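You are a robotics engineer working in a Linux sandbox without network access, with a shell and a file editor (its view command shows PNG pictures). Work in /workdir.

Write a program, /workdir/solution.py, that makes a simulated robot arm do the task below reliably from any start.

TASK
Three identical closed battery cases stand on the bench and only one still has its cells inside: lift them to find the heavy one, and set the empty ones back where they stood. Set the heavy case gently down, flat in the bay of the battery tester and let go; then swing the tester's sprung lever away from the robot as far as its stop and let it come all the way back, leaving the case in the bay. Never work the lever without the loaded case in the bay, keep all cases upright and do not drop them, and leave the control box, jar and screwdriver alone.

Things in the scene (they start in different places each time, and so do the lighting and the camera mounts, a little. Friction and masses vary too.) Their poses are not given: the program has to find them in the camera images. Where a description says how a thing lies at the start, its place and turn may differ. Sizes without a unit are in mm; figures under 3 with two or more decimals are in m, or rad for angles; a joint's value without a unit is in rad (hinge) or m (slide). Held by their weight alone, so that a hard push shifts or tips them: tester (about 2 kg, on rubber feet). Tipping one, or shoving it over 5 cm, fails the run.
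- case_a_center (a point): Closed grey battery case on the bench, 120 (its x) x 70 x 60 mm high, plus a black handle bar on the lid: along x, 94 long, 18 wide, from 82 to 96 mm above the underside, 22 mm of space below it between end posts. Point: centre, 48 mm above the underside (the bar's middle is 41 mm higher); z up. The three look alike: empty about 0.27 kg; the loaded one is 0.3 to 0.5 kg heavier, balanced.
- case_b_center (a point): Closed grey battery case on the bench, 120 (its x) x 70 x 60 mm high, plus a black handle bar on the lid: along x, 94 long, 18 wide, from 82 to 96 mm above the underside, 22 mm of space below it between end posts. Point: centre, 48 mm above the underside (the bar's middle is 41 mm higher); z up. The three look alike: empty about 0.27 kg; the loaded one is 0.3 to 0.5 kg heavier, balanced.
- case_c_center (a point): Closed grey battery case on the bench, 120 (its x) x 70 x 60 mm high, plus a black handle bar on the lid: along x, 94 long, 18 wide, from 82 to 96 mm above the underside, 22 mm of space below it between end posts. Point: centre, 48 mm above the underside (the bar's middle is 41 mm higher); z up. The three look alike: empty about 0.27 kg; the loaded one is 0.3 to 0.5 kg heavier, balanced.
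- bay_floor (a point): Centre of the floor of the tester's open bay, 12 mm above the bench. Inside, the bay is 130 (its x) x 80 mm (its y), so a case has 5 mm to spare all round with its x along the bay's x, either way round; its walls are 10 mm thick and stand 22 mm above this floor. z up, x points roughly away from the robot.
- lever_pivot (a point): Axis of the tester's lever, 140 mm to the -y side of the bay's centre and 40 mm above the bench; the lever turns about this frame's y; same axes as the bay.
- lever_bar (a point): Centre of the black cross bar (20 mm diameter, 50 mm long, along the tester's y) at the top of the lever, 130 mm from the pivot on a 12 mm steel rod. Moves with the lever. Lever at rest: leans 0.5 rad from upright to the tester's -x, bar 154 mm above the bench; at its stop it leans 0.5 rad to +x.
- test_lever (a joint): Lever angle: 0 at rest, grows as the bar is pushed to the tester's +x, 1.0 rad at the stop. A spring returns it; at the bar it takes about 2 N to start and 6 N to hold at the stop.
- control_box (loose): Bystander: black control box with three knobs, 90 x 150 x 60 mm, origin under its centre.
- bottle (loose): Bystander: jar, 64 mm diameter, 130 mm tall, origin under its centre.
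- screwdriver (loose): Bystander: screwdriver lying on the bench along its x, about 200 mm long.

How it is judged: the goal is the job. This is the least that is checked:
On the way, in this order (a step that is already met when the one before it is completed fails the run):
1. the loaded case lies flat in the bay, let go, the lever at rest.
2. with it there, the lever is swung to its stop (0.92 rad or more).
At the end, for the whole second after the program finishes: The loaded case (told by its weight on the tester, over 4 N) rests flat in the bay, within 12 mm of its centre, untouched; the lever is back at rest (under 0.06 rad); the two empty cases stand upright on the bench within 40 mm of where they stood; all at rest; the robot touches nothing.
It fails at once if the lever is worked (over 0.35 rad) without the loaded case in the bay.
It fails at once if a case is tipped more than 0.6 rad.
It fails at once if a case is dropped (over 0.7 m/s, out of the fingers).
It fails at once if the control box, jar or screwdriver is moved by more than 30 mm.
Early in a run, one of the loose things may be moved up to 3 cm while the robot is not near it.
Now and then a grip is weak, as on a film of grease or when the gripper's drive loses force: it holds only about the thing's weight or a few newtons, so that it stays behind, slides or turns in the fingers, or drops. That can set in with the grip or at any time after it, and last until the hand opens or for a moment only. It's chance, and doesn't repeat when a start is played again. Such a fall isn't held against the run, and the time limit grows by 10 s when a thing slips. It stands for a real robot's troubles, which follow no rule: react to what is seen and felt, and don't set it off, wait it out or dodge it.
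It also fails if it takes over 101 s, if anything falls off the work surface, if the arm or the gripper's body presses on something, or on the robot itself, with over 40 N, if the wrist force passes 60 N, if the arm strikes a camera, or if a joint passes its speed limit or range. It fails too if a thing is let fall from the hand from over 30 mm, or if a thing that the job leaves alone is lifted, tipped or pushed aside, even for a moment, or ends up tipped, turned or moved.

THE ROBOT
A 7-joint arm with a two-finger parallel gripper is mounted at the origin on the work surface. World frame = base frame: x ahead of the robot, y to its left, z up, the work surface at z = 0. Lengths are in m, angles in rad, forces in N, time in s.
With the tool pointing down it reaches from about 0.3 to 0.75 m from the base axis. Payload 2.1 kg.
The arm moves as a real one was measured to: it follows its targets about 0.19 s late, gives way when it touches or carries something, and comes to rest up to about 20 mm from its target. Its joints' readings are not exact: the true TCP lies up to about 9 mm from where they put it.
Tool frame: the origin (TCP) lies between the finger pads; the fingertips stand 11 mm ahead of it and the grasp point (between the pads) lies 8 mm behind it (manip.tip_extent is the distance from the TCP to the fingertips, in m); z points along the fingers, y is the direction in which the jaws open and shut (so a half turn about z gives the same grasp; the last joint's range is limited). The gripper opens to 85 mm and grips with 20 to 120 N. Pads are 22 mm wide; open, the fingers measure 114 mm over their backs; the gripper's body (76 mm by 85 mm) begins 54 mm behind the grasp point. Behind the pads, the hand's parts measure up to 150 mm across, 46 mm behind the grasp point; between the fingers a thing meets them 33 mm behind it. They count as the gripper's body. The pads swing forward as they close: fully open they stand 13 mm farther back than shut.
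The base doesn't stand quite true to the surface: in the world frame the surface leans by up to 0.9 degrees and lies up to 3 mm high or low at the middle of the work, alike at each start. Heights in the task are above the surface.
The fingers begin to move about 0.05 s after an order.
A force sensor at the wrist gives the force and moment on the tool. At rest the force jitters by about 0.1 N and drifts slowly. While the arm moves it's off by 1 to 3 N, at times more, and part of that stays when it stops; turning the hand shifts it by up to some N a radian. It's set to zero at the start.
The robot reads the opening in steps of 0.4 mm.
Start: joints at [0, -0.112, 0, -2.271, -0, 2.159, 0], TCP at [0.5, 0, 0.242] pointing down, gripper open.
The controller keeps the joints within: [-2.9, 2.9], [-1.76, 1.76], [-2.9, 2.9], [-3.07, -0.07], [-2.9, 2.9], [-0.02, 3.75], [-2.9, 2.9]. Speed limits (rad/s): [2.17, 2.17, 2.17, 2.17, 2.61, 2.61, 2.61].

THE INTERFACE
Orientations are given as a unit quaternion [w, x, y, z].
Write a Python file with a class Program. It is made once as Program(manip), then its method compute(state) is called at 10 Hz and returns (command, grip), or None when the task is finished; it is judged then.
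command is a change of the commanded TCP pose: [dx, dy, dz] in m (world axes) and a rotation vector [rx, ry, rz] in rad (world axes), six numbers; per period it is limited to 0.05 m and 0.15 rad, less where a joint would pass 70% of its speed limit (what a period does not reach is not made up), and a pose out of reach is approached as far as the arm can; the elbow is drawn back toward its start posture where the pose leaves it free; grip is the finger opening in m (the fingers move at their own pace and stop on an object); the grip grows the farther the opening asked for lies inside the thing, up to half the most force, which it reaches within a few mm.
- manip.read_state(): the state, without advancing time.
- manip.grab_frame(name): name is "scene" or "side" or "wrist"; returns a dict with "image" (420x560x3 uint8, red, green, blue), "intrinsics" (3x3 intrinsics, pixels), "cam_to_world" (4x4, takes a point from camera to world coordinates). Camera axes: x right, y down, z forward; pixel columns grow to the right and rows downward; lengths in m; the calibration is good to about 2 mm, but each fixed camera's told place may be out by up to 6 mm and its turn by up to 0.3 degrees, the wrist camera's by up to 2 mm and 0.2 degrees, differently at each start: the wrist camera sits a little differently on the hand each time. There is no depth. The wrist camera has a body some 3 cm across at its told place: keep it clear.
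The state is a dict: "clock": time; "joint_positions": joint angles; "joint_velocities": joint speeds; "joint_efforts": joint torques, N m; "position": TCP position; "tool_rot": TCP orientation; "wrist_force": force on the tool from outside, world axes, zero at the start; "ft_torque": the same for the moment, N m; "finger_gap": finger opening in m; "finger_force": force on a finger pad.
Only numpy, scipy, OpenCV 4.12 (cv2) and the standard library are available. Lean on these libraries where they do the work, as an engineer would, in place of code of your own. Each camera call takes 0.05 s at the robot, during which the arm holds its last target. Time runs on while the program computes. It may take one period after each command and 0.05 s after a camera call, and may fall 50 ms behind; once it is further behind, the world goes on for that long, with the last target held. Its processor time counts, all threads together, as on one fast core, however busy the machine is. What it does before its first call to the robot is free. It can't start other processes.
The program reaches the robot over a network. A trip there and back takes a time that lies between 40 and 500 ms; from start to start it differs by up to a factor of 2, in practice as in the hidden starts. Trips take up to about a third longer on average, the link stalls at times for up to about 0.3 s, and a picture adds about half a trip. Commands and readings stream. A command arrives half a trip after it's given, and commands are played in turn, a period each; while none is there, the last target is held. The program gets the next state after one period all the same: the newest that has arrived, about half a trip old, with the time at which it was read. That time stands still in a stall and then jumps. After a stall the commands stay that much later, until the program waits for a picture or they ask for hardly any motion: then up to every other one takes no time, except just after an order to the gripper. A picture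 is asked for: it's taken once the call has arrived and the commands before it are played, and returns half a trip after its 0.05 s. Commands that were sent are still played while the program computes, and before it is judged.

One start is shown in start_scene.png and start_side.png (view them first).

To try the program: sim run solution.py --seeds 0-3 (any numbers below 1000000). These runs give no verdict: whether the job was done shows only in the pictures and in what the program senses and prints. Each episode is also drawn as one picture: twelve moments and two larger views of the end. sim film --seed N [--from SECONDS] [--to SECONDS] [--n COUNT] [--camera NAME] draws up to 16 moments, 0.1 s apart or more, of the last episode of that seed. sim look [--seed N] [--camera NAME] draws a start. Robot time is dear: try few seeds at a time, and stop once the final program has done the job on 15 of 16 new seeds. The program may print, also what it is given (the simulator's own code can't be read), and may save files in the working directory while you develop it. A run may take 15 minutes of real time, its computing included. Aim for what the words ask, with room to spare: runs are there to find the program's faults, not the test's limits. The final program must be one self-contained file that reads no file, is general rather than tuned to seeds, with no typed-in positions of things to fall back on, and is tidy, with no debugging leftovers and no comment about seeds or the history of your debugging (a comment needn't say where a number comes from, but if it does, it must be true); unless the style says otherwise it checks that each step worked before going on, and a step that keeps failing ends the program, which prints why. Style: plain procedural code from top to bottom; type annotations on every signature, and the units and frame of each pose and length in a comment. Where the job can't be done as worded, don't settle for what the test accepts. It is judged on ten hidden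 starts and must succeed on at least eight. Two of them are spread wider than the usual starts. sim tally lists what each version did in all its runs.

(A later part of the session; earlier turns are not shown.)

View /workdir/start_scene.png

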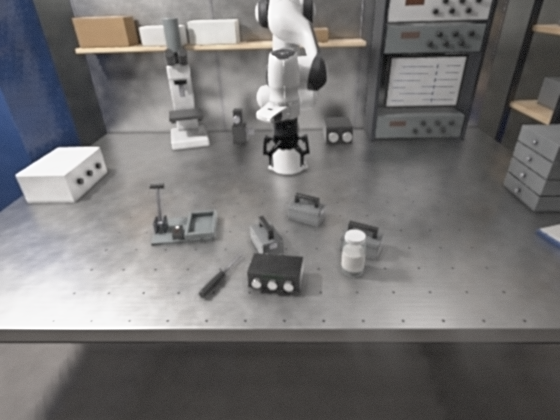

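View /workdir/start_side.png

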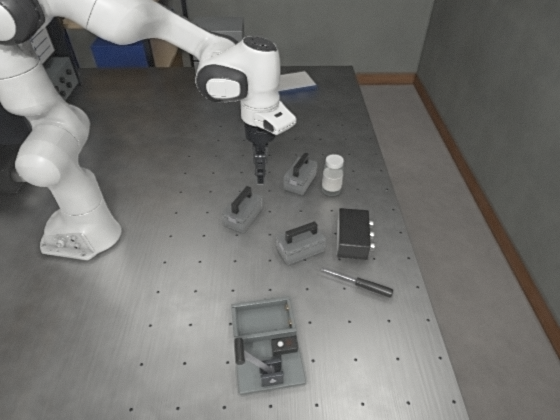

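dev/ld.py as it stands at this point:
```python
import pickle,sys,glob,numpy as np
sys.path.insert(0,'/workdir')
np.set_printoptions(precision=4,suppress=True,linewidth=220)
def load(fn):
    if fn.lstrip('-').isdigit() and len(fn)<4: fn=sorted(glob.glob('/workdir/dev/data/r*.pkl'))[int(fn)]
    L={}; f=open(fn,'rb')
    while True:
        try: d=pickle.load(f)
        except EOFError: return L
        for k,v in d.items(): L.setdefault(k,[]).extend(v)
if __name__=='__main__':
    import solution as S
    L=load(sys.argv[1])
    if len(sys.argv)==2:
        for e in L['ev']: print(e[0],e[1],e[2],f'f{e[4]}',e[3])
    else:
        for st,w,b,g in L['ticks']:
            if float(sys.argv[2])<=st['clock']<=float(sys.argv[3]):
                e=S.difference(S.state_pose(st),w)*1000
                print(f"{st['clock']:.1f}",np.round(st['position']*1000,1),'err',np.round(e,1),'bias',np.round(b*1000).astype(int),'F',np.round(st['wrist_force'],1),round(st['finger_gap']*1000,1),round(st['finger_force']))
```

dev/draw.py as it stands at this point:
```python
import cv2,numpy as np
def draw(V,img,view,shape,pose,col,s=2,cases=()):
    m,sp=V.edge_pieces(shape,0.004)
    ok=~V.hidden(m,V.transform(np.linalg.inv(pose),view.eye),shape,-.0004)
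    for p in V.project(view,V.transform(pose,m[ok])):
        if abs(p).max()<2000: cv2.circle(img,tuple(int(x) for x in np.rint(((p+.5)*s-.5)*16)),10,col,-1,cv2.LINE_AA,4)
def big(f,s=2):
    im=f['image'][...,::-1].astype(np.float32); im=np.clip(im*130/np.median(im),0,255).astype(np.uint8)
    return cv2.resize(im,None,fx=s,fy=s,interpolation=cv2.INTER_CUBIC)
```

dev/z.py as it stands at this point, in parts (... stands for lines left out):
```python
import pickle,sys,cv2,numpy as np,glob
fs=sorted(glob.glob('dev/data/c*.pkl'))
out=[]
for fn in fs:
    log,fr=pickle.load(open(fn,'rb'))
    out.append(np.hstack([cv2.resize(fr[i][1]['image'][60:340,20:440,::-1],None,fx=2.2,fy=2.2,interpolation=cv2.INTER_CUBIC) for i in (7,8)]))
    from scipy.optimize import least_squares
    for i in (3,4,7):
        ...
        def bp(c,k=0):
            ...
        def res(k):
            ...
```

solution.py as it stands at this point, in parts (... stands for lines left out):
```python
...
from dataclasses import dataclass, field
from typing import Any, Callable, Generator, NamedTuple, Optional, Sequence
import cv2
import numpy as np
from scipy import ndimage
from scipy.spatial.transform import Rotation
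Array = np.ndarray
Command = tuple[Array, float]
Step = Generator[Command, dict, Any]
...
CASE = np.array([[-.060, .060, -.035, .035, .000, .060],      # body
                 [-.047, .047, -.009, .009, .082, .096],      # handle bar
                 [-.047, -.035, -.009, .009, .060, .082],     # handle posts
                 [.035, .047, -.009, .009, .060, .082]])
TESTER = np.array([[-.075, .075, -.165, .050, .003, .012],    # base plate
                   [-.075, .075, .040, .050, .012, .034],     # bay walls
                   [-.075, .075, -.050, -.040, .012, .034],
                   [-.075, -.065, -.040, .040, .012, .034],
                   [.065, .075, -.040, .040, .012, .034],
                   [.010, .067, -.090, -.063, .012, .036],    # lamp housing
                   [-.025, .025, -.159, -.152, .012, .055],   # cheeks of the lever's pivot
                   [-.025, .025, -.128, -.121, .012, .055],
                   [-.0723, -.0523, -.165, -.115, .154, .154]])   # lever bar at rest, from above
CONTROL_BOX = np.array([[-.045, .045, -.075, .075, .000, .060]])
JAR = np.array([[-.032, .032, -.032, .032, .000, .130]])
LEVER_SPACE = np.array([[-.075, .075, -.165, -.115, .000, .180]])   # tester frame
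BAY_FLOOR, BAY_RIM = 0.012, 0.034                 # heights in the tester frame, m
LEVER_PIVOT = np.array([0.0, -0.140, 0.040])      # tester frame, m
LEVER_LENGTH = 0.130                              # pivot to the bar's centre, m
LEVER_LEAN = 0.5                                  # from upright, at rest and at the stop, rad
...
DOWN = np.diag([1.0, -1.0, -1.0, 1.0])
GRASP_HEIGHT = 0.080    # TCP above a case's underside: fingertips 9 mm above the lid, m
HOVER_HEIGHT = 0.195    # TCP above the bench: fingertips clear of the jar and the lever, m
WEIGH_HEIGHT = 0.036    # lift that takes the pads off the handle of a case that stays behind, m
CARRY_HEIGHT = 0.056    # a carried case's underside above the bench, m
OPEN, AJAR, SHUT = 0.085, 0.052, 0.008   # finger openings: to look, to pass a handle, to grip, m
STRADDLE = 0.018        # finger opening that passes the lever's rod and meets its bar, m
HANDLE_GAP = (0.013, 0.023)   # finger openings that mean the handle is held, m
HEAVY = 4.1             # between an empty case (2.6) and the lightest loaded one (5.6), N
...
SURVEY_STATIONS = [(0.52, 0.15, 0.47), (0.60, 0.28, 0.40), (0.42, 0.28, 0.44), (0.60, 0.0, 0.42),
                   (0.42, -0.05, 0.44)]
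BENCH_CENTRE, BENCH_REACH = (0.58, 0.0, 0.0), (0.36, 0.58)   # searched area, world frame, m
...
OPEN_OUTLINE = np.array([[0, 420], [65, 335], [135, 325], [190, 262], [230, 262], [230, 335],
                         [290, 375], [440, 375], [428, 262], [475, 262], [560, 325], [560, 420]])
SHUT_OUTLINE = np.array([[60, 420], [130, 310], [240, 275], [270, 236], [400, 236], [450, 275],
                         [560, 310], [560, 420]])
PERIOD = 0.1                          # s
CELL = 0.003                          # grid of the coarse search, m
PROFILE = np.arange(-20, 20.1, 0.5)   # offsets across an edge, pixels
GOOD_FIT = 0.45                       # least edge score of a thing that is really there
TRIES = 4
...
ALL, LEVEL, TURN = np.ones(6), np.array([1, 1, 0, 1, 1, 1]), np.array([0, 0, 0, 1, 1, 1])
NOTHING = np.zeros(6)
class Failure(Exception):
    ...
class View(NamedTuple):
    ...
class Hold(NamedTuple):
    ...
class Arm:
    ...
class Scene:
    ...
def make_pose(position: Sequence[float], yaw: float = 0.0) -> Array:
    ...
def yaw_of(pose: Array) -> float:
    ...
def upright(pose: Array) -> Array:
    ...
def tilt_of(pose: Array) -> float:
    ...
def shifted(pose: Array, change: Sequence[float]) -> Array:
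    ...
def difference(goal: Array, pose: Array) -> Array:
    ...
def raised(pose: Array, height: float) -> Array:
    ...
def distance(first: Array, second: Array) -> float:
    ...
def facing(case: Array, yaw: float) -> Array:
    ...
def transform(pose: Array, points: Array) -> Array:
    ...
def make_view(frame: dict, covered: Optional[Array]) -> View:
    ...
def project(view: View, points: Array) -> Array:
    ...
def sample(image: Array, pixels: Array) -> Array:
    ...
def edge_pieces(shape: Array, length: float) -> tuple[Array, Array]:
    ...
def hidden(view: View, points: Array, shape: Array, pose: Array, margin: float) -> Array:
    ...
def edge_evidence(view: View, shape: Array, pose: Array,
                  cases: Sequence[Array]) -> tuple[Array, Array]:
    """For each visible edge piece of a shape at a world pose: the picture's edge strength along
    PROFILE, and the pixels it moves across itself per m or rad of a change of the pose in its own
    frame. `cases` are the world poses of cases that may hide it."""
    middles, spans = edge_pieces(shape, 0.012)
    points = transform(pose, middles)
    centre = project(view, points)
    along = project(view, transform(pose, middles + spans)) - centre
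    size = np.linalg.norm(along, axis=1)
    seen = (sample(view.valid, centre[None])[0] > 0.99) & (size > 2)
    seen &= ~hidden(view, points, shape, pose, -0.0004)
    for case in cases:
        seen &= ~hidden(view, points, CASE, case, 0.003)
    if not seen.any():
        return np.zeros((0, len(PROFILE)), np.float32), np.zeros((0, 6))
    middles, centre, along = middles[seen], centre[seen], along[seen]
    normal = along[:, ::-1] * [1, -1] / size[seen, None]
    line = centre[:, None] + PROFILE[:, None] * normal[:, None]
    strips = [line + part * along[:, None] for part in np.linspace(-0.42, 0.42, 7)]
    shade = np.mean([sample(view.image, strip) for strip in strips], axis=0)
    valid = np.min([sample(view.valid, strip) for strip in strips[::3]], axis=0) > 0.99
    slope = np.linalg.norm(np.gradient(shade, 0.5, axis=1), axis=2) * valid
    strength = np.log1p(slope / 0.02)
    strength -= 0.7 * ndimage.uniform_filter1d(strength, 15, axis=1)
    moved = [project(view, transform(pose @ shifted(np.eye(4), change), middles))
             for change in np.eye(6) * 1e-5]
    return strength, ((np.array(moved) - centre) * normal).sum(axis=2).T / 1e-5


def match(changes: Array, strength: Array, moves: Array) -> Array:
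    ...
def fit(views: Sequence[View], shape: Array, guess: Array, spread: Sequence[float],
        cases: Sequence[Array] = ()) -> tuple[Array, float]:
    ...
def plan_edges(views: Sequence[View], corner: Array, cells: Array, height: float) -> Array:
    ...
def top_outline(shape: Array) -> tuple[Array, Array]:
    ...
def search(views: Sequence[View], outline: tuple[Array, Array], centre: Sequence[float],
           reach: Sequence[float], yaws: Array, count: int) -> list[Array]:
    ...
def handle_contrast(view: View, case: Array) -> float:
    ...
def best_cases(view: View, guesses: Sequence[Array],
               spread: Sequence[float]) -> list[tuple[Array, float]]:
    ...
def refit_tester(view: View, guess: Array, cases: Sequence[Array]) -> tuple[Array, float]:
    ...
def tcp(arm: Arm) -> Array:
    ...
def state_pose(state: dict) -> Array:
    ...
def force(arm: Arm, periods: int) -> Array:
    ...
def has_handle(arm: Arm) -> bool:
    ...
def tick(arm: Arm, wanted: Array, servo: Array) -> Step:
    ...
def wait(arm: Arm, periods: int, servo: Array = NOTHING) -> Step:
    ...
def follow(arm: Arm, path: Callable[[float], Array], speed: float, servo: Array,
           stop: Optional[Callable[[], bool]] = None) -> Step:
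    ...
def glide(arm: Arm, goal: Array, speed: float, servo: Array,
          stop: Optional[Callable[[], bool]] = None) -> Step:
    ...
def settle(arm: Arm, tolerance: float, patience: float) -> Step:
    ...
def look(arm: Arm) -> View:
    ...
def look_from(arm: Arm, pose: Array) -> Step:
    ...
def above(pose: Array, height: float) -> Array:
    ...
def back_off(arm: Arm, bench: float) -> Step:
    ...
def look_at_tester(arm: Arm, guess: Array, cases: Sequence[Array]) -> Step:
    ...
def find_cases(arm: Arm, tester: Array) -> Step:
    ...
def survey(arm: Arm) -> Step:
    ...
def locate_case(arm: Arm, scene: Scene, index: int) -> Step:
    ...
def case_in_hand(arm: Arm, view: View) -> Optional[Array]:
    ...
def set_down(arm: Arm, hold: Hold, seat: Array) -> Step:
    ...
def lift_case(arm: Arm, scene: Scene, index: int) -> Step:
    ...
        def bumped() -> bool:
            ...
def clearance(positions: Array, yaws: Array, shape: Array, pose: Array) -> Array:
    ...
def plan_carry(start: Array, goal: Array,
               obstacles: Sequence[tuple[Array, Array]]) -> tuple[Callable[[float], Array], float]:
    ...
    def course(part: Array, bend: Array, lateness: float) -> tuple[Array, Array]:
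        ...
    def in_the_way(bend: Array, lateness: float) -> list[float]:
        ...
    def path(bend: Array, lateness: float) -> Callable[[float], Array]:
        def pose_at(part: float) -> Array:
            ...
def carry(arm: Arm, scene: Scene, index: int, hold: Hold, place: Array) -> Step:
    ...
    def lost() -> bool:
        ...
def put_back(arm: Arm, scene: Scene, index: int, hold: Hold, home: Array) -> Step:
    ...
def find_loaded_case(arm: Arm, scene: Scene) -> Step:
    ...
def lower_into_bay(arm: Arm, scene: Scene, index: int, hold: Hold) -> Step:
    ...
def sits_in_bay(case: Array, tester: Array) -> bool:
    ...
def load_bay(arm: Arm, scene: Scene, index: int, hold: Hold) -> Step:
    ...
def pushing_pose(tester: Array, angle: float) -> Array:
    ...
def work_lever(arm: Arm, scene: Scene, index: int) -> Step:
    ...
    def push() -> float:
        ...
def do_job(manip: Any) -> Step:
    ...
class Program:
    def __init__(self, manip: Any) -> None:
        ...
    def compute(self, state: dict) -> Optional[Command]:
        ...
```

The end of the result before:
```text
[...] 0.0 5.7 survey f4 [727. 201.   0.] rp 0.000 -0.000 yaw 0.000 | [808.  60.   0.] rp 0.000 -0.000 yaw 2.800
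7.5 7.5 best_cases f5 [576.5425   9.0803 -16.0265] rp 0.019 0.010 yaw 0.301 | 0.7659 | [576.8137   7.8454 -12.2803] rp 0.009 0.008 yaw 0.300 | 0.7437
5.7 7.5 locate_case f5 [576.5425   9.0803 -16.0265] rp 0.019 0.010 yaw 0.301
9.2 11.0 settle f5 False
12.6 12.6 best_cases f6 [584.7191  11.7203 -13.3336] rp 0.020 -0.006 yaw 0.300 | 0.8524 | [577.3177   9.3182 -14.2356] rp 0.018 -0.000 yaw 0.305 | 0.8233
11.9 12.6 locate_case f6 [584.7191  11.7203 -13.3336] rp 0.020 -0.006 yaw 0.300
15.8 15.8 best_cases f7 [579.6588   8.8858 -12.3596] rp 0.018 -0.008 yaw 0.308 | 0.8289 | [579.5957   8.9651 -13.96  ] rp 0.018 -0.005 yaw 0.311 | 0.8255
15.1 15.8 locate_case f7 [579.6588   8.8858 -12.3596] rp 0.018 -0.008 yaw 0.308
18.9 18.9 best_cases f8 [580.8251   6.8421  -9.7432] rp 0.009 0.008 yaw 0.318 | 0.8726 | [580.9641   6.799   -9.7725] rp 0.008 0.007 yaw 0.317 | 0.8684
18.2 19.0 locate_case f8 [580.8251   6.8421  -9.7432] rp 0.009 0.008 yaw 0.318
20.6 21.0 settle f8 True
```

```bash
cd /workdir; cat > dev/ov.py <<'E'
import sys,cv2,numpy as np
from ld import *
from draw import *
import solution as S
L=load(sys.argv[1]); ims=[]
for i in map(int,sys.argv[2:]):
    n,f,st=L['frames'][i]; v=S.make_view(f,None); im=big(f,1.6)
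    for k,shape,col in ((4,S.CASE,(0,0,255)),(len(S.TESTER),S.TESTER,(0,255,0))):
        fs=[x for x in L['fits'] if x[0]==i and x[1]==k]
        if fs:
            p=max(fs,key=lambda x:x[4])[3]
            m,sp=S.edge_pieces(shape,0.005); P=S.transform(p,m)
            for q in S.project(v,P[~S.hidden(v,P,shape,p,-.0004)]):
                if abs(q).max()<2000: cv2.circle(im,tuple(int(x) for x in np.rint(((q+.5)*1.6-.5)*16)),8,col,-1,cv2.LINE_AA,4)
    ims.append(im)
if len(ims)%2: ims.append(ims[0]*0)
cv2.imwrite('/workdir/m.png',np.vstack([np.hstack(ims[i:i+2]) for i in range(0,len(ims),2)]))
E
python3 dev/ov.py -1 3 4 5 8; python3 dev/ld.py -1 6.5 11.5
```

View /workdir/m.png

```text
6.6 [552.1  82.1 338.2] err [ -14.5   50.3   83.1   10.7   10.5 -105.7] bias [0 0 0 0 0 0] F [ 1.2  0.2 -0.4] 84.8 0
6.7 [558.1  63.8 305.3] err [ -13.9   45.9   75.3   10.9   11.6 -100.9] bias [0 0 0 0 0 0] F [-0.7 -0.8 -1. ] 84.8 0
6.8 [563.3  46.2 274. ] err [-13.   39.1  63.9  10.5  12.3 -91.6] bias [0 0 0 0 0 0] F [ 1.4  0.4 -0.6] 84.8 0
6.9 [567.8  30.2 245.7] err [-11.3  30.3  48.6   9.3  12.9 -77.7] bias [0 0 0 0 0 0] F [ 0.7 -0.3  0.4] 84.8 0
7.0 [571.6  17.  221.8] err [ -8.6  19.6  29.4   7.7  13.8 -59.1] bias [0 0 0 0 0 0] F [ 0.3 -0.7 -0.7] 84.8 0
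7.1 [574.5   7.2 203.5] err [ -5.6   9.8  11.1   6.2  15.3 -41.3] bias [0 0 0 0 0 0] F [ 0.1 -0.4 -1.1] 84.8 0
7.2 [576.6   1.5 192.2] err [ -3.5   4.2  -0.2   5.2  17.1 -30.4] bias [0 0 0 0 0 0] F [ 0.7 -0.6 -0.9] 84.8 0
7.3 [577.6  -0.  187.9] err [ -2.6   2.6  -4.5   5.   17.6 -25.2] bias [0 0 0 0 0 0] F [ 0.1 -0.5 -0.4] 84.8 0
7.4 [578.   -0.1 187.8] err [ -2.1   2.6  -4.6   5.   16.1 -23.1] bias [0 0 0 0 0 0] F [-0.   0.  -0.1] 84.8 0
7.6 [578.3  -0.1 187.9] err [ -1.6   1.7   0.5   5.   15.  -23.7] bias [0 0 0 0 0 0] F [0.1 0.3 0. ] 84.8 0
7.7 [578.4  -0.1 187.9] err [ -0.8  -0.4  13.2   5.   14.8 -28.2] bias [0 0 0 0 0 0] F [-0.2  0.2 -0.1] 77.4 0
7.8 [578.7  -0.1 187.8] err [  0.3  -3.3  29.6   4.9  13.3 -33.4] bias [0 0 0 0 0 0] F [-0.3 -0.3  0.3] 63.3 0
7.9 [578.7   0.1 184.3] err [  1.2  -5.9  42.6   4.8   9.5 -37.5] bias [0 0 0 0 0 0] F [-0.1 -0.4  1.2] 52.0 0
8.0 [577.9   1.3 174.5] err [  1.1  -7.   45.5   4.8   7.1 -38.4] bias [0 0 0 0 0 0] F [-0.1  0.3  1.3] 52.0 0
8.1 [576.6   3.6 159.1] err [  0.   -5.5  35.2   4.9   7.3 -35.4] bias [0 0 0 0 0 0] F [-0.  -0.1  0.9] 52.0 0
8.2 [575.1   6.2 142. ] err [ -1.4  -2.9  19.5   5.1  10.  -30.5] bias [ 0  0  0 -1 -1  4] F [-0.   0.4 -0.7] 52.0 0
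8.3 [574.    8.1 128.3] err [ -2.5  -1.    9.5   5.3  13.9 -26.9] bias [ 1  0  0 -2 -3  8] F [-0.2  0.3 -0.8] 52.0 0
8.4 [574.    8.9 120.9] err [ -2.5  -0.2   7.8   5.3  15.6 -23.7] bias [ 1  0  0 -3 -5 13] F [ 0.5 -0.4 -0.9] 52.0 0
8.5 [574.9   9.  118.3] err [ -1.6  -0.1  12.4   5.3  13.2 -20.2] bias [ 2  0  0 -4 -8 17] F [ 0.3  0.  -0.2] 52.0 0
8.6 [575.9   8.9 116.7] err [ -0.6  -0.1  18.6   5.3   8.8 -16.7] bias [  2   0   0  -5 -10  20] F [ 0.5 -0.5  0.4] 52.0 0
8.7 [576.5   8.9 113.1] err [ -0.1  -0.1  23.2   5.2   4.4 -13.1] bias [  2   0   0  -5 -12  23] F [0.6 0.  0.1] 52.0 0
8.8 [576.6   9.  106.9] err [ 0.  -0.1 24.9  5.   1.2 -9.8] bias [  2   0   0  -6 -13  26] F [-0.3 -0.2  0.9] 52.0 0
8.9 [576.4   9.   98.8] err [-0.1 -0.1 23.9  4.1 -0.4 -6.6] bias [  2   0   0  -7 -13  27] F [-0.2  0.1  0.1] 52.0 0
9.0 [576.2   9.   90. ] err [-0.3 -0.1 20.8  2.9 -0.9 -3.8] bias [  2   0   0  -8 -13  28] F [ 0.  -0.2  0.2] 52.0 0
9.1 [576.1   8.9  81.6] err [-0.5 -0.2 16.2  1.7 -0.8 -1.6] bias [  2   0   0  -8 -13  29] F [ 0.4 -0.6 -0.3] 52.0 0
9.2 [576.1   8.8  74.3] err [-0.5 -0.3 10.3  0.6 -0.4 -0. ] bias [  2   0   0  -9 -13  29] F [ 0.3  0.3 -0.5] 52.0 0
9.3 [576.7   8.6  71.5] err [ 0.2 -0.4  7.5 -1.  -2.6  2.4] bias [  2   0   0  -9 -13  29] F [0.3 0.2 2. ] 52.0 0
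9.4 [577.1   8.8  71.3] err [ 0.5 -0.3  7.3 -1.5 -3.9  3.5] bias [  2   0   0  -9 -12  29] F [-2.  -0.2  6.2] 52.0 3
9.5 [577.1   8.8  71.3] err [ 0.5 -0.3  7.3 -1.5 -3.9  3.5] bias [  2   0   0  -8 -11  28] F [-2.2 -0.3  5.7] 52.0 3
9.6 [577.1   8.8  71.2] err [ 0.5 -0.3  7.3 -1.5 -3.9  3.5] bias [  2   0  -1  -8 -11  28] F [-2.  -0.1  6. ] 52.0 3
9.7 [577.1   8.8  71.2] err [ 0.5 -0.3  7.3 -1.5 -3.9  3.5] bias [  2   0  -3  -8 -10  27] F [-2.1 -0.2  5.8] 52.0 3
9.8 [577.1   8.8  71.3] err [ 0.5 -0.3  7.3 -1.5 -3.9  3.5] bias [ 2  0 -4 -8 -9 27] F [-2.2 -0.3  5.8] 52.0 3
9.9 [577.1   8.8  71.2] err [ 0.5 -0.3  7.3 -1.5 -3.9  3.5] bias [ 2  0 -5 -7 -9 26] F [-2.1 -0.3  6. ] 52.0 3
10.0 [577.    8.8  71.2] err [ 0.5 -0.3  7.2 -1.5 -3.8  3.5] bias [ 2  0 -6 -7 -8 25] F [-2.3 -0.   6.7] 52.0 3
10.1 [577.    8.8  71.2] err [ 0.5 -0.3  7.2 -1.5 -3.7  3.5] bias [ 2  0 -8 -7 -7 25] F [-2.3 -0.1  7.3] 52.0 4
10.2 [577.    8.8  71.2] err [ 0.5 -0.3  7.2 -1.5 -3.7  3.5] bias [ 2  1 -9 -7 -7 24] F [-2.4 -0.2  8.1] 52.0 4
10.3 [577.    8.8  71.1] err [ 0.5 -0.3  7.2 -1.5 -3.7  3.5] bias [  1   1 -10  -6  -6  23] F [-2.7 -0.3  8.9] 52.0 4
10.4 [577.    8.8  71.1] err [ 0.5 -0.3  7.1 -1.5 -3.6  3.5] bias [  1   1 -11  -6  -5  23] F [-2.6 -0.2  9.5] 52.0 5
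10.5 [577.    8.8  71.1] err [ 0.5 -0.3  7.1 -1.5 -3.6  3.5] bias [  1   1 -13  -6  -5  22] F [-3.  -0.3 10.1] 52.0 5
10.6 [577.    8.8  71.1] err [ 0.4 -0.3  7.1 -1.5 -3.5  3.5] bias [  1   1 -14  -5  -4  22] F [-3.2 -0.3 11. ] 52.0 5
10.7 [577.    8.8  71. ] err [ 0.4 -0.3  7.1 -1.6 -3.5  3.5] bias [  1   1 -15  -5  -4  21] F [-3.5 -0.2 11.6] 52.0 6
10.8 [577.    8.8  71. ] err [ 0.4 -0.3  7.  -1.6 -3.5  3.5] bias [  1   1 -16  -5  -3  20] F [-3.6 -0.4 12.3] 52.0 6
10.9 [577.    8.8  71. ] err [ 0.4 -0.3  7.  -1.6 -3.5  3.5] bias [  1   1 -18  -5  -2  20] F [-3.9 -0.4 13.1] 52.0 7
11.0 [577.    8.8  71. ] err [ 0.4 -0.3  7.  -1.6 -3.4  3.5] bias [  1   1 -19  -4  -2  19] F [-4.  -0.3 13.9] 52.0 7
11.1 [577.    8.8  70.9] err [ 0.4 -0.3  7.  -1.6 -3.4  3.5] bias [  1   1 -19  -4  -2  19] F [-4.1 -0.6 14.5] 52.0 7
11.2 [577.    8.8  70.9] err [ 0.4 -0.3  2.  -1.6 -3.4  3.5] bias [  1   1 -19  -4  -2  19] F [-4.4 -0.6 15.2] 52.0 7
11.3 [576.9   8.8  70.9] err [  0.4  -0.3 -11.   -1.6  -3.4   3.5] bias [  1   1 -19  -4  -2  19] F [-4.5 -0.5 15. ] 52.0 8
11.4 [577.    8.8  70.9] err [  0.4  -0.3 -29.4  -1.6  -3.4   3.5] bias [  1   1 -19  -4  -2  19] F [-4.3 -0.7 14.7] 52.0 7
```

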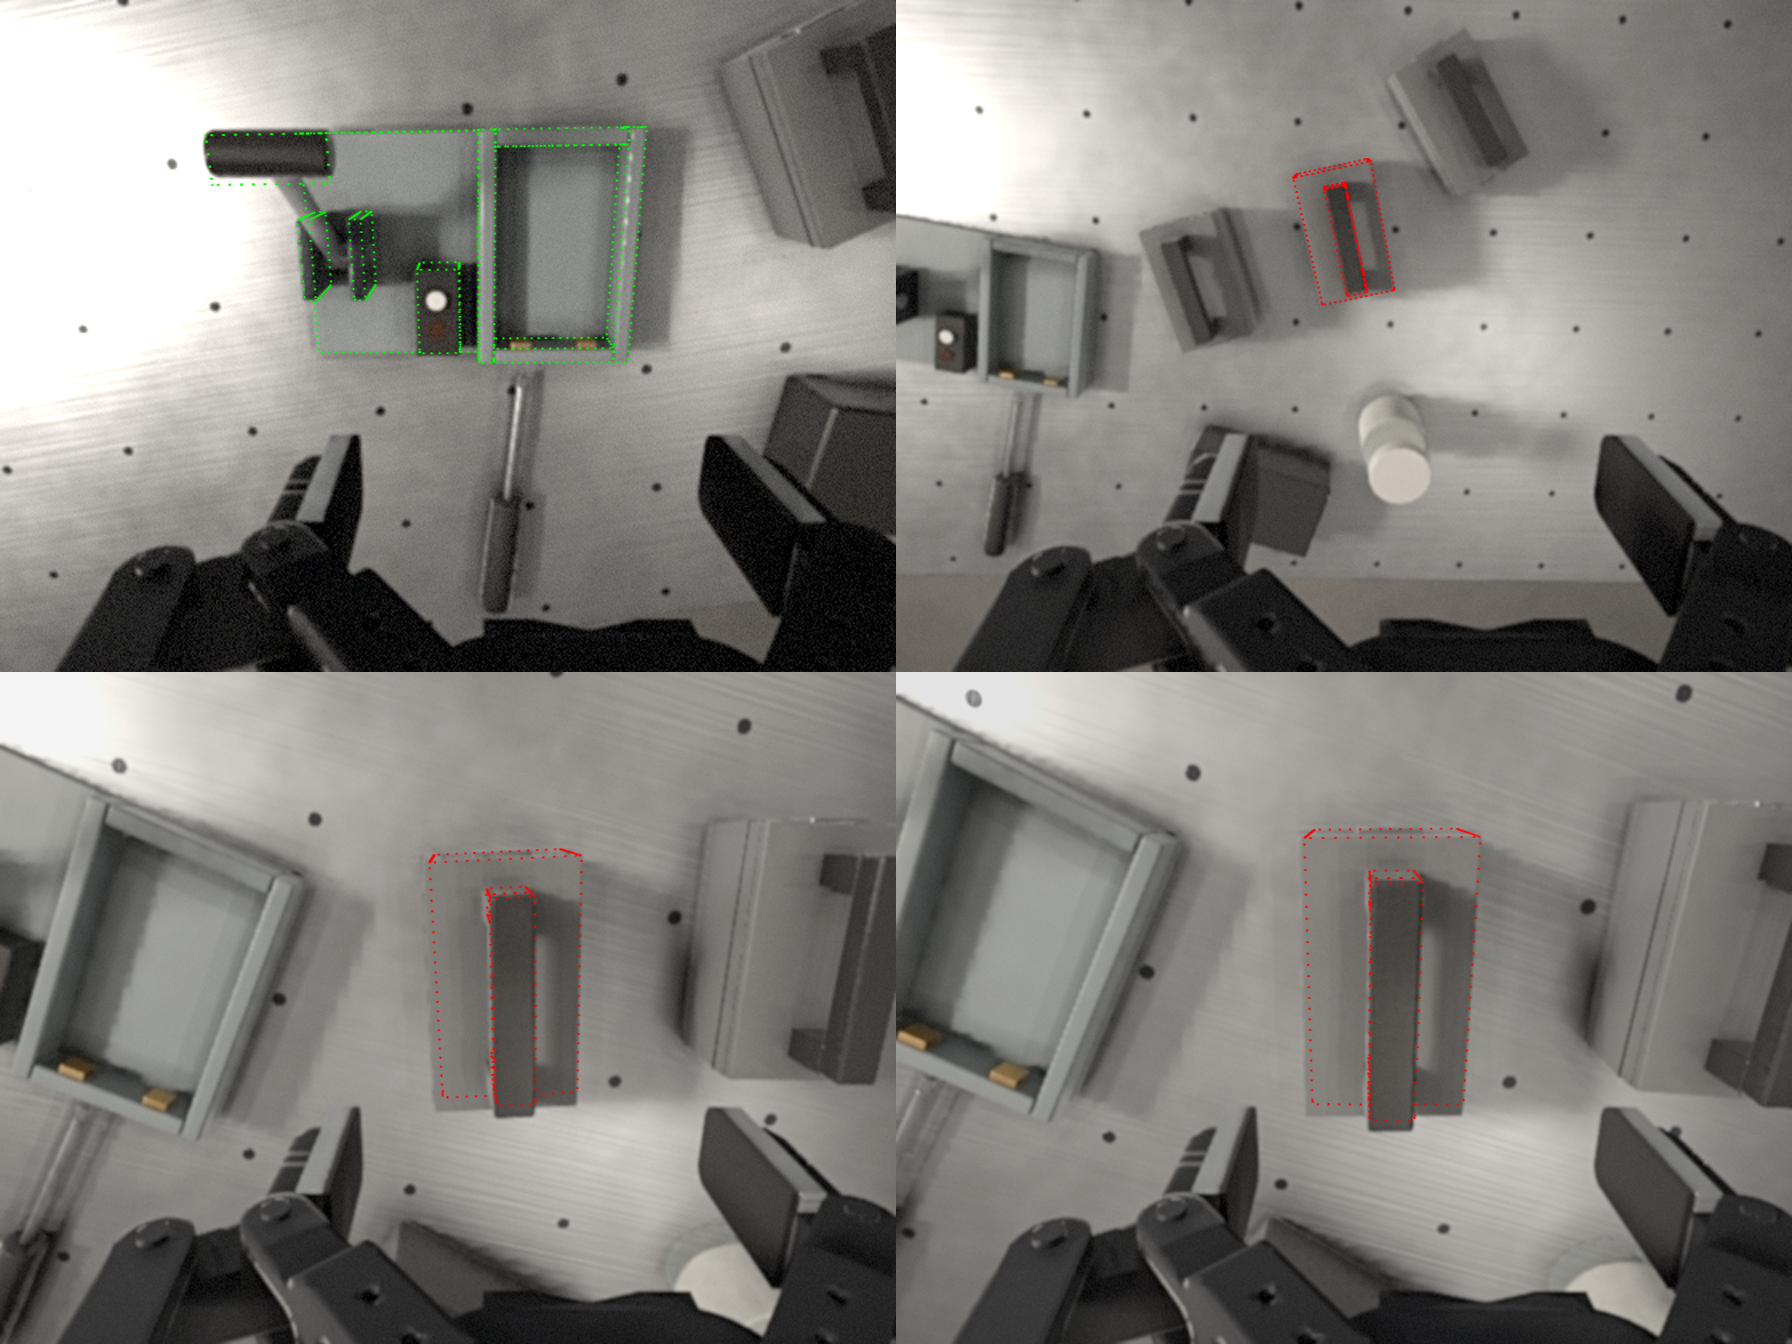

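```bash
cd /workdir; for s in $(seq 10 33); do sim look --seed $s --camera wrist; done | tail -1; cat > dev/truth.py <<'E'
import cv2,numpy as np
def plane(f):
    g=cv2.cvtColor(f['image'],cv2.COLOR_RGB2GRAY).astype(np.float32)
    d=np.log(cv2.GaussianBlur(g,(0,0),7)+5)-np.log(cv2.GaussianBlur(g,(0,0),1.2)+5)
    n,l,st,c=cv2.connectedComponentsWithStats((d>0.17).astype(np.uint8))
    c=c[(st[:,4]>8)&(st[:,4]<110)&(abs(st[:,2]-st[:,3])<3)&(st[:,2]<13)&(st[:,4]>.62*st[:,2]*st[:,3])]
    K=f['intrinsics'];T=f['cam_to_world']
    r=np.c_[c,np.ones(len(c))]@np.linalg.inv(K).T@T[:3,:3].T
    P=(T[:3,3]-r*(T[2,3]/r[:,2])[:,None])
    if len(c)<6: return None
    ph=np.angle(np.exp(2j*np.pi*P[:,:2]/0.1).mean(0))/2/np.pi*0.1
    G=np.c_[np.round((P[:,:2]-ph)/0.1)*0.1+ph,np.zeros(len(P))]; ok=np.linalg.norm(G-P,axis=1)<0.014
    Ti=np.linalg.inv(T)
    for it in range(8):
        if ok.sum()<6: return None
        _,rv,tv=cv2.solvePnP(G[ok],c[ok],K,None,cv2.Rodrigues(Ti[:3,:3])[0],Ti[:3,3].copy().reshape(3,1),True)
        e=np.linalg.norm(cv2.projectPoints(G,rv,tv,K,None)[0][:,0]-c,axis=1)
        if e[ok].max()<.6: break
        ok[np.argmax(e*ok)]=False
    else: return None
    M=np.eye(4);M[:3,:3]=cv2.Rodrigues(rv)[0];M[:3,3]=tv[:,0]
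    return T@M
E
cat > dev/mk.py <<'E'
import pickle,glob,cv2,numpy as np
from ld import *
import solution as S
from truth import plane
fr=[]
for fn in sorted(glob.glob('data/c*.pkl')):
    x=pickle.load(open(fn,'rb'))[1]; fr+=[x[i][1] for i in (2,7,8)]; f0=x[2][1]
L=load('0'); fr+=[L['frames'][i][1] for i in (3,5,6,7,8)]
for i in [9,12,15,18]+list(range(19,43)):
    fr.append(dict(f0,image=cv2.imread(f'../pics/look_{i}.png')[...,::-1].copy()))
D=[]
for f in fr:
    B=plane(f)
    if B is None: print('noplane'); continue
    v=S.make_view(f,S.OPEN_OUTLINE); c=f['cam_to_world'][:3,3]
    z=lambda p:B[2,3]-(B[:2,2]@(p[:2,3]-B[:2,3]))/B[2,2]
    def onp(p): q=p.copy(); q[2,3]=z(p); q[:3,:3]=S.Rotation.align_vectors([B[:3,2]],[[0,0,1]])[0].as_matrix()@q[:3,:3]; return q
    z0=z(S.make_pose(c+[.07,0,0]))
    inside=lambda p,pts:(S.sample(v.valid,S.project(v,S.transform(p,np.array(pts)))[None])>.9).mean()
    g=S.search([v],S.top_outline(S.TESTER[:5]),(c[0]+.07,c[1],z0),(.2,.3),np.arange(-.6,.6,.05),3)
    t,s=max([S.fit([v],S.TESTER,onp(p),(.005,.005,0,0,0,.04)) for p in g],key=lambda x:x[1])
    if s>.6 and inside(t,[[x,y,.034] for x in(-.07,.07) for y in(-.05,.05)])>.7: D.append((f,'T',t))
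    g=S.search([v],S.top_outline(S.CASE[:2]),(c[0]+.07,c[1],z0),(.2,.3),np.arange(0,3.14,.08),8)
    got=[]
    for p,s2 in S.best_cases(v,[onp(p) for p in g],(.005,.005,0,0,0,.06)):
        if all(S.distance(p,q)>.07 for q in got) and (s<.5 or S.distance(p,t)>.07):
            got.append(p)
            if inside(p,[[x,y,.06] for x in(-.06,.06) for y in(-.035,.035)])>.7: D.append((f,'C',p))
    print(round(z0*1000,1),B[:2,2],round(s,2),len(got))
pickle.dump(D,open('eval.pkl','wb')); print(len(D),sum(d[1]=='T' for d in D))
ims=[]
from draw import big
for f,k,p in D:
    v=S.make_view(f,None); im=big(f,1.5); shape=S.CASE if k=='C' else S.TESTER
    m,sp=S.edge_pieces(shape,0.006); P=S.transform(p,m)
    for q in S.project(v,P[~S.hidden(v,P,shape,p,-.0004)]):
        if abs(q).max()<2000: cv2.circle(im,tuple(int(x) for x in np.rint(((q+.5)*1.5-.5)*16)),8,(0,0,255),-1,cv2.LINE_AA,4)
    c=S.project(v,S.transform(p,np.array([0,0,.05])))*1.5
    ims.append(cv2.getRectSubPix(im,(290,290),(float(c[0]),float(c[1]))))
while len(ims)%7: ims.append(ims[0]*0)
cv2.imwrite('../m.png',np.vstack([np.hstack(ims[i:i+7]) for i in range(0,len(ims),7)]))
E
cd dev; python3 mk.py
```

View /workdir/m.png

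```text
picture: /workdir/pics/look_42.png
3.0 [-0.0249  0.0087] 0.78 1
3.1 [-0.0195  0.013 ] 0.64 0
4.4 [-0.0284  0.0061] 0.39 1
2.4 [-0.0258  0.0081] 0.76 2
2.4 [-0.0188  0.0104] 0.84 0
3.9 [-0.0282  0.0043] 0.46 3
4.3 [-0.0202  0.0115] 0.91 1
4.3 [-0.0255  0.0064] 0.68 2
4.3 [-0.0248  0.0048] 0.49 1
4.5 [-0.0265  0.0049] 0.6 1
4.5 [-0.025  0.005] 0.59 1
3.8 [-0.0226  0.0099] 0.6 1
1.2 [-0.0247  0.0076] 0.87 2
1.6 [-0.0243  0.0083] 0.76 2
4.3 [-0.0249  0.0084] 0.94 1
1.6 [-0.0257  0.0083] 0.78 1
1.9 [-0.0258  0.004 ] 0.59 0
3.8 [-0.0242  0.0083] 0.82 0
3.4 [-0.0229  0.0058] 0.63 1
3.1 [-0.0229  0.0092] 0.78 0
4.8 [-0.0244  0.0069] 0.8 1
3.8 [-0.0254  0.0065] 0.68 2
4.0 [-0.0243  0.0056] 0.97 1
3.9 [-0.0248  0.0076] 0.79 2
2.6 [-0.0225  0.007 ] 0.61 2
3.5 [-0.0261  0.0082] 0.79 1
4.0 [-0.0065  0.0127] 0.74 2
2.2 [-0.0221  0.0067] 0.66 1
4.3 [-0.0263  0.0059] 0.61 2
2.4 [-0.0211  0.0087] 0.67 2
2.8 [-0.0231  0.0089] 0.61 2
3.6 [-0.0226  0.0089] 0.88 1
1.9 [-0.0231  0.0051] 0.81 1
1.9 [-0.022   0.0058] 0.89 1
3.6 [-0.0233  0.0081] 0.81 1
2.0 [-0.0214  0.0093] 0.75 2
2.7 [-0.0247  0.0048] 0.6 1
3.5 [-0.0232  0.0065] 0.8 1
2.2 [-0.0242  0.008 ] 0.53 1
69 24
```

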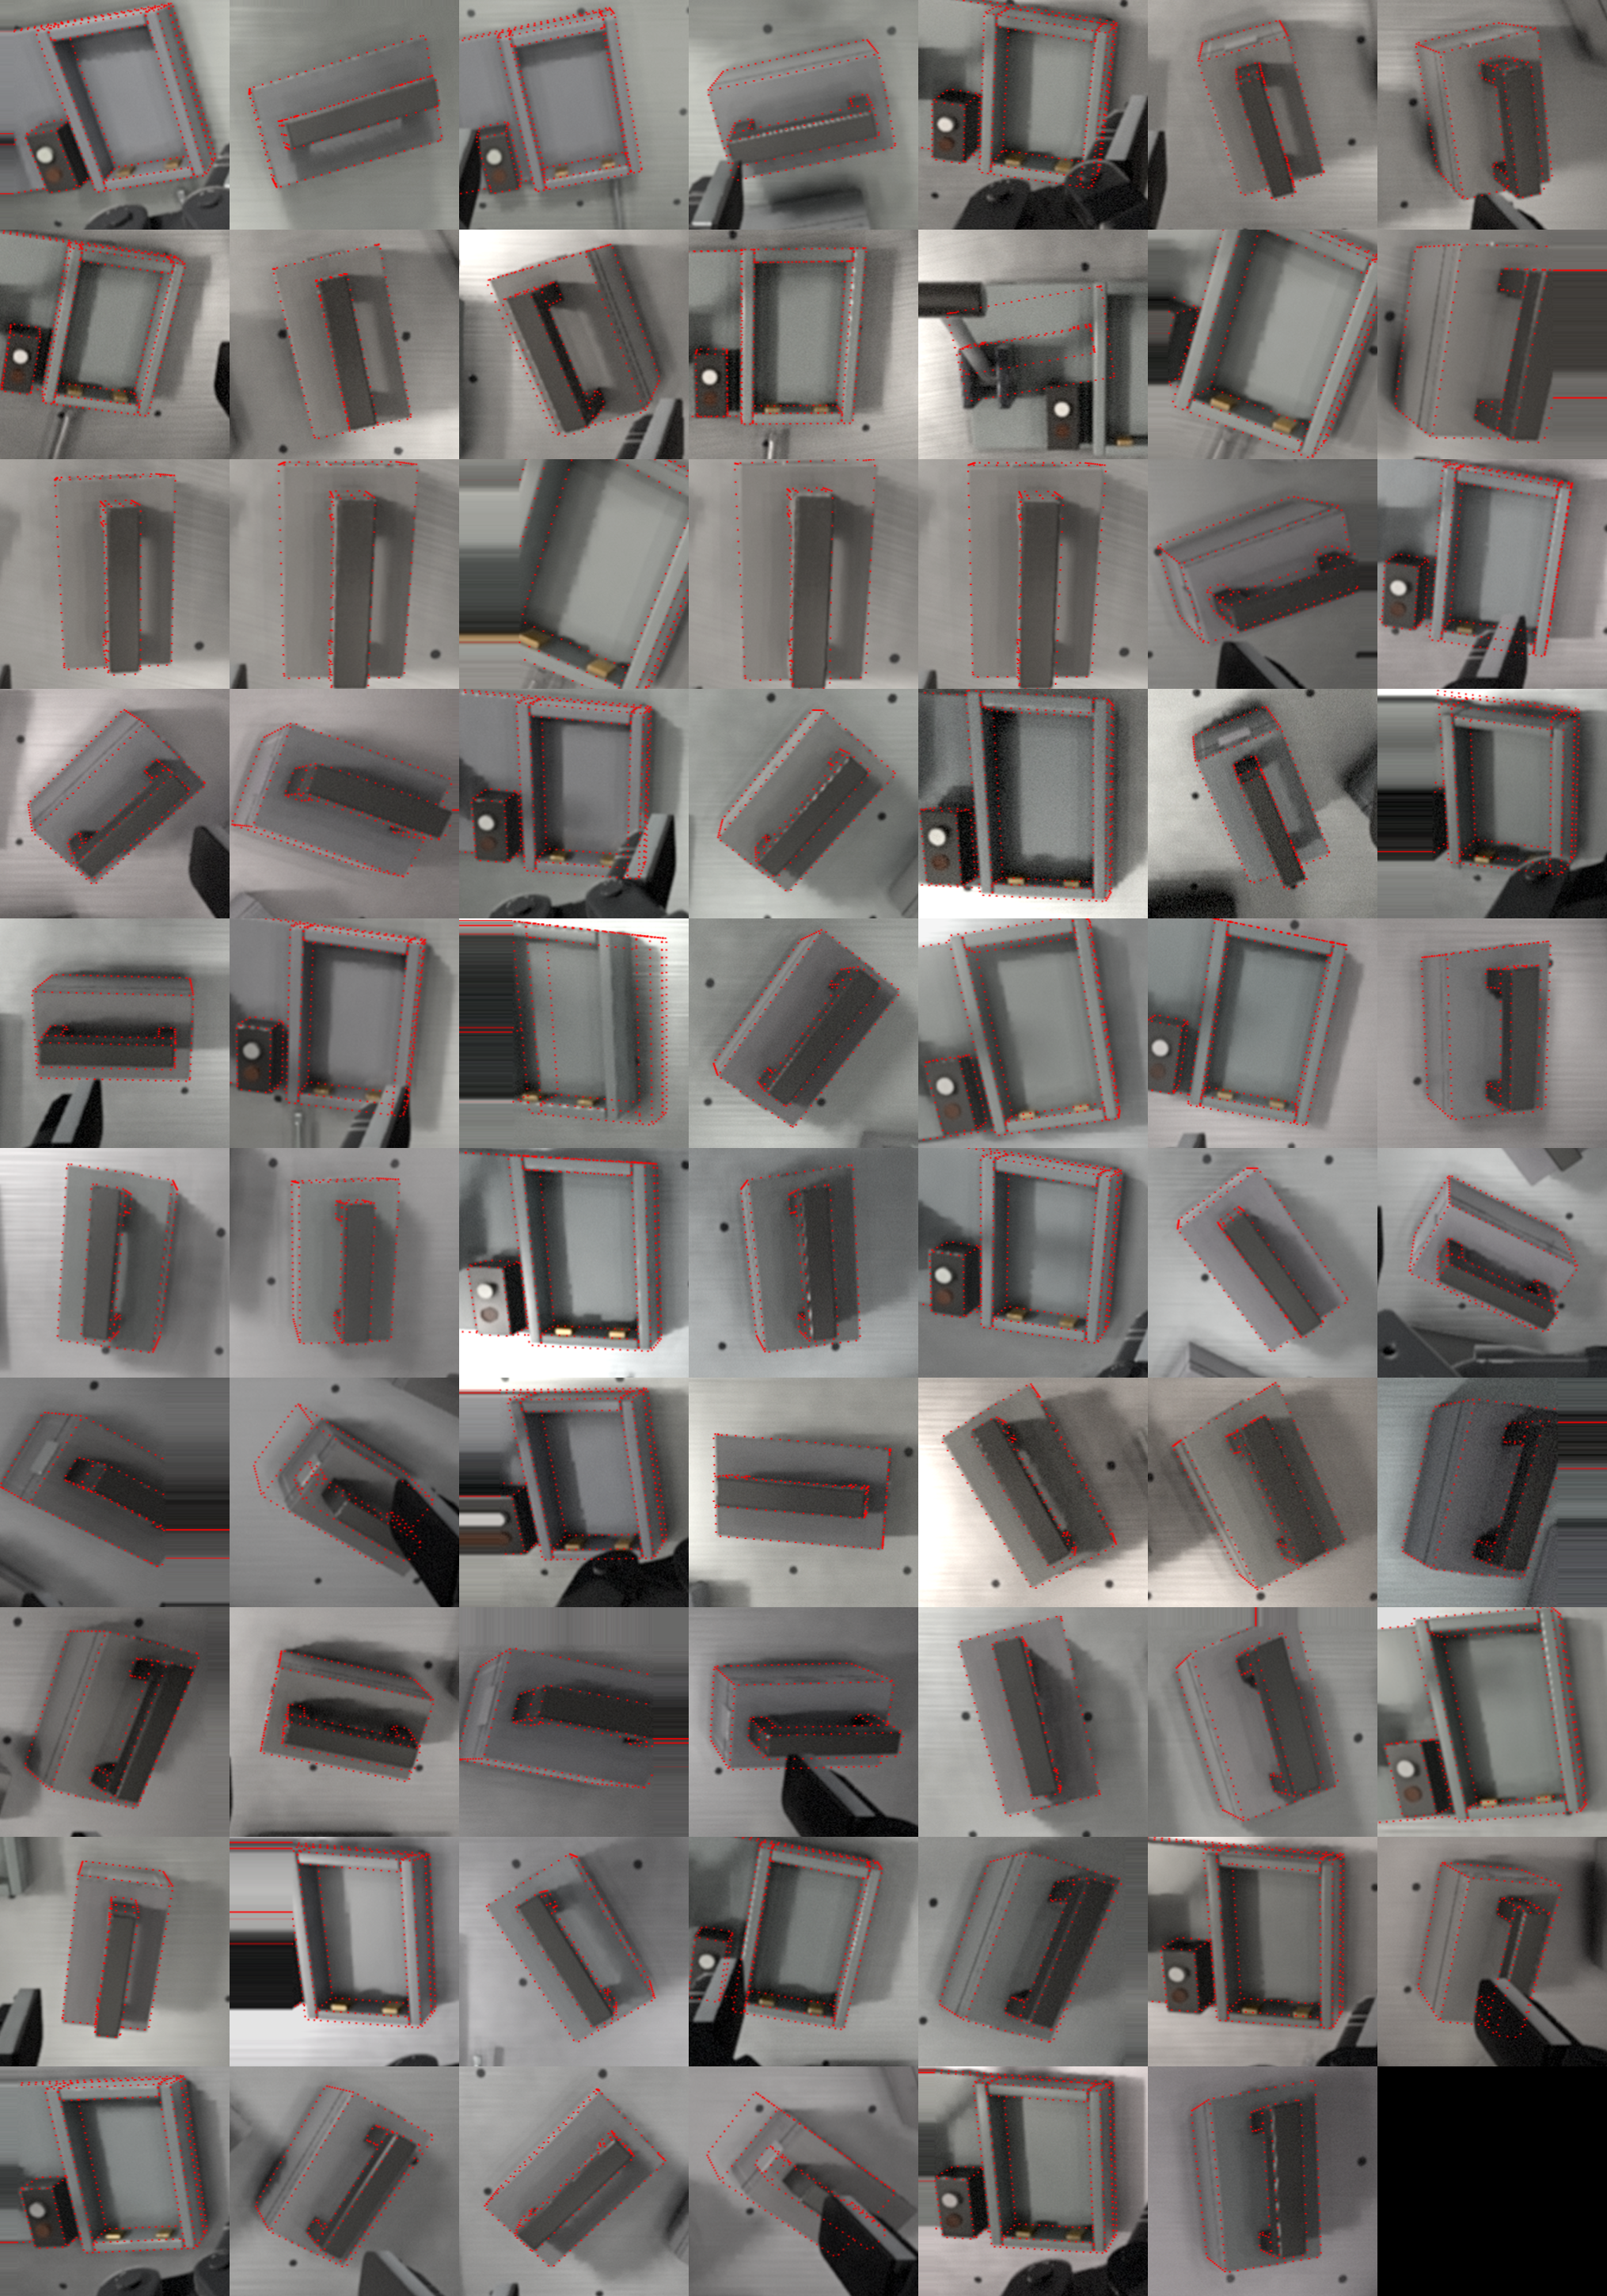

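```bash
cd /workdir/dev; cat > ev.py <<'E'
import pickle,glob,cv2,numpy as np,sys
from ld import *
import solution as S
from scipy import ndimage
from multiprocessing import Pool
cv2.setNumThreads(1)
D=pickle.load(open('eval.pkl','rb')); D=[d for i,d in enumerate(D) if i not in (11,30,43,66,62,16)]
src=open('../solution.py').read()
def run(cfg):
    g0,sig,dd,bg=cfg
    s=src.replace("np.log1p(slope / 0.02)",f"ndimage.gaussian_filter1d(np.log1p(slope / {g0}),{sig}+1e-3,axis=1)").replace("strength, 15, axis",f"strength, {bg}, axis")
    if dd: s=s.replace("    moved = [project",f"""    gap=centre[:,None]-centre[None]
    near=np.exp(-((gap*normal[:,None]).sum(2)/{dd})**2)*(np.abs((gap*along[:,None]).sum(2))<.5*size[seen,None]**2)*(np.abs(normal@normal.T)>.9)
    strength=(strength/near.sum(1)[:,None]).astype(np.float32)
    moved = [project""")
    import types; M=types.ModuleType('m'); sys.modules['m']=M; exec(s,M.__dict__)
    E={'C':[],'T':[]}; rng=np.random.default_rng(1)
    for f,k,p in D:
        v=M.make_view(f,M.OPEN_OUTLINE); sh=M.CASE if k=='C' else M.TESTER
        g=p@M.make_pose(rng.uniform(-1,1,3)*[.003,.003,.006],rng.uniform(-.03,.03))
        q,sc=M.fit([v],sh,g,(.008,.008,.012,.01,.01,.06))
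        E[k].append(np.r_[M.difference(q,p)[[0,1,2,5]]*1000,sc*100])
    return cfg,{k:(np.round(np.median(e,0),1),np.round(np.std(e,0),1),np.round(np.abs(e).max(0),1)) for k,e in E.items()}
if __name__=='__main__':
    cf=[(.02,0,0,15),(.02,0,3,15),(.02,2,3,25),(.008,0,3,15),(.008,2,3,25),(.008,3,4,31),(.004,2,3,25),(.008,2,5,25),(.008,1,3,31),(.05,2,3,25),(.008,2,0,25),(.004,3,5,31)]
    for c,r in Pool(4).map(run,cf): print(c); [print('   ',k,*v) for k,v in r.items()]
    from truth import plane
    L=load('0')
    for fr in [L['frames'],*[pickle.load(open(fn,'rb'))[1] for fn in glob.glob('data/c*')]]:
      for n,f,st in fr:
        if n=='wrist':
            B=plane(f); print(st['position'],B[:2,2],[round(1000*(B[2,3]-(B[:2,2]@(np.array(p)-B[:2,3])))) for p in [(.58,0),(.62,-.17),(.42,.24),(.53,.14)]])
E
OMP_NUM_THREADS=1 OPENBLAS_NUM_THREADS=1 python3 ev.py
```

```text
(0.02, 0, 0, 15)
    C [ 0.8  0.6 -4.5 -1.4 78.6] [ 1.2  1.3  2.4  6.  11.9] [  4.    3.7   9.1  27.7 117.5]
    T [ 0.6 -0.9 -2.4 -0.7 83. ] [1.  0.7 1.3 7.8 8.2] [ 4.4  2.2  4.9 20.3 99.7]
(0.02, 0, 3, 15)
    C [ 0.8  0.5 -4.3 -0.8 69.4] [1.4 1.3 2.2 5.7 9.4] [ 5.5  3.3  8.5 20.7 92.7]
    T [ 0.5 -0.7 -1.9 -2.1 65.5] [0.8 0.6 1.1 4.9 6.2] [ 4.   2.1  4.9 17.5 79.5]
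(0.02, 2, 3, 25)
    C [ 0.6  0.7 -3.9 -1.7 67. ] [1.3 1.3 1.7 6.1 9. ] [ 4.9  5.8  6.9 26.  85.8]
    T [ 0.4 -0.7 -1.7 -3.4 65.7] [0.9 0.7 0.9 5.9 6.3] [ 4.   1.9  3.7 13.9 79.8]
(0.008, 0, 3, 15)
    C [ 0.6  0.6 -4.3 -1.  94.1] [ 1.4  1.3  2.1  6.  11.1] [  5.7   3.4   8.8  20.8 118. ]
    T [ 0.5 -0.8 -2.1 -2.7 86.1] [1.1 0.7 1.3 5.9 7.2] [  4.2   2.4   5.   19.  102.4]
(0.008, 2, 3, 25)
    C [ 0.7  0.6 -3.9 -1.1 91.3] [ 1.3  1.4  1.9  6.4 10.9] [  5.3   5.9   7.8  28.8 114.2]
    T [ 0.3 -0.8 -2.  -3.6 87.3] [0.9 0.7 0.9 5.9 7.5] [  4.1   2.    3.8  14.1 103.3]
(0.008, 3, 4, 31)
    C [ 0.6  0.7 -3.6 -0.6 82.1] [1.  1.2 2.  6.4 9.7] [  3.3   4.5   6.4  29.2 101.5]
    T [ 0.2 -0.7 -1.7 -1.7 77.7] [0.8 0.6 0.8 5.3 6.9] [ 3.3  1.7  3.4 11.7 93.4]
(0.004, 2, 3, 25)
    C [  0.7   0.7  -3.8  -1.3 108.8] [ 1.3  1.4  2.2  7.2 12. ] [  5.    5.7   7.9  28.3 131.8]
    T [  0.4  -0.7  -2.   -2.7 103.6] [0.9 0.7 1.  5.8 8.2] [  4.3   2.1   4.2  12.5 120.9]
(0.008, 2, 5, 25)
    C [ 0.6  0.5 -3.9 -0.9 88.3] [ 1.3  1.3  1.7  6.4 11.5] [  5.2   5.8   7.3  26.9 112.7]
    T [ 0.3 -0.7 -1.7 -3.3 82.4] [0.9 0.7 0.8 6.1 7.2] [ 3.8  1.9  3.8 13.8 97.2]
(0.008, 1, 3, 31)
    C [  0.7   0.6  -4.1  -0.7 108.2] [ 1.3  1.3  2.   6.2 12.5] [  5.4   5.7   7.5  27.5 134.9]
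    T [ 0.3 -0.6 -1.7 -1.6 99.6] [0.8 0.7 1.1 5.6 8.6] [  3.8   2.3   4.6  14.9 118.7]
(0.05, 2, 3, 25)
    C [ 0.7  0.5 -3.8 -1.8 43.3] [1.2 1.2 1.7 6.4 7. ] [ 4.6  5.6  6.7 27.8 59.9]
    T [ 0.3 -0.6 -1.6 -2.6 45.1] [0.8 0.6 0.9 5.5 5. ] [ 3.9  1.8  3.4 13.  56.5]
(0.008, 2, 0, 25)
    C [  0.7   0.6  -4.3  -0.9 104.3] [ 1.2  1.3  2.4  6.2 14.8] [  4.4   5.7  11.5  24.8 147.3]
    T [  0.7  -0.9  -2.1  -2.6 109.8] [1.  0.8 1.1 6.1 9.2] [  4.7   2.4   4.1  15.2 129.9]
(0.004, 3, 5, 31)
    C [ 0.6  0.5 -3.5 -1.1 99.6] [ 1.   1.2  2.1  6.3 11. ] [  3.4   4.6   6.3  27.3 119.6]
    T [ 0.3 -0.8 -1.6 -2.1 89.8] [0.7 0.6 0.8 5.4 7.5] [  2.8   1.6   3.3  12.1 107. ]
[0.4995 0.     0.2403] [-0.0245  0.0067] [4, 6, -1, 2]
[ 0.6201 -0.2114  0.2753] [-0.0202  0.0115] [1, 4, -5, -1]
[0.521  0.1521 0.4652] [-0.028  0.005] [6, 8, 0, 4]
[ 0.5783 -0.0001  0.1879] [-0.0255  0.0064] [4, 6, -2, 2]
[0.5811 0.0093 0.1575] [-0.0248  0.0048] [4, 6, -1, 2]
[0.5934 0.0118 0.1601] [-0.0265  0.0049] [4, 6, -1, 2]
[0.5847 0.0112 0.1611] [-0.025  0.005] [4, 6, -1, 2]
[ 0.4995 -0.      0.2403] [-0.0249  0.0087] [5, 7, -1, 2]
[0.5501 0.1183 0.4151] [-0.0282  0.0079] [7, 9, 0, 4]
[ 0.5497 -0.1994  0.4152] [-0.0201  0.0144] [1, 5, -5, -2]
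[ 0.5198 -0.2186  0.258 ] [-0.0195  0.013 ] [1, 4, -5, -2]
[0.5425 0.1485 0.218 ] [-0.0284  0.0061] [6, 9, 0, 4]
[ 0.4995 -0.      0.2403] [-0.0258  0.0081] [4, 7, -2, 2]
[0.5501 0.1183 0.4151] [-0.0282  0.0058] [6, 8, 0, 3]
[ 0.5497 -0.1994  0.4152] [-0.0183  0.0113] [2, 4, -4, -1]
[ 0.5198 -0.2186  0.258 ] [-0.0188  0.0104] [1, 4, -4, -1]
[0.5425 0.1485 0.218 ] [-0.0282  0.0043] [6, 7, 0, 4]
```

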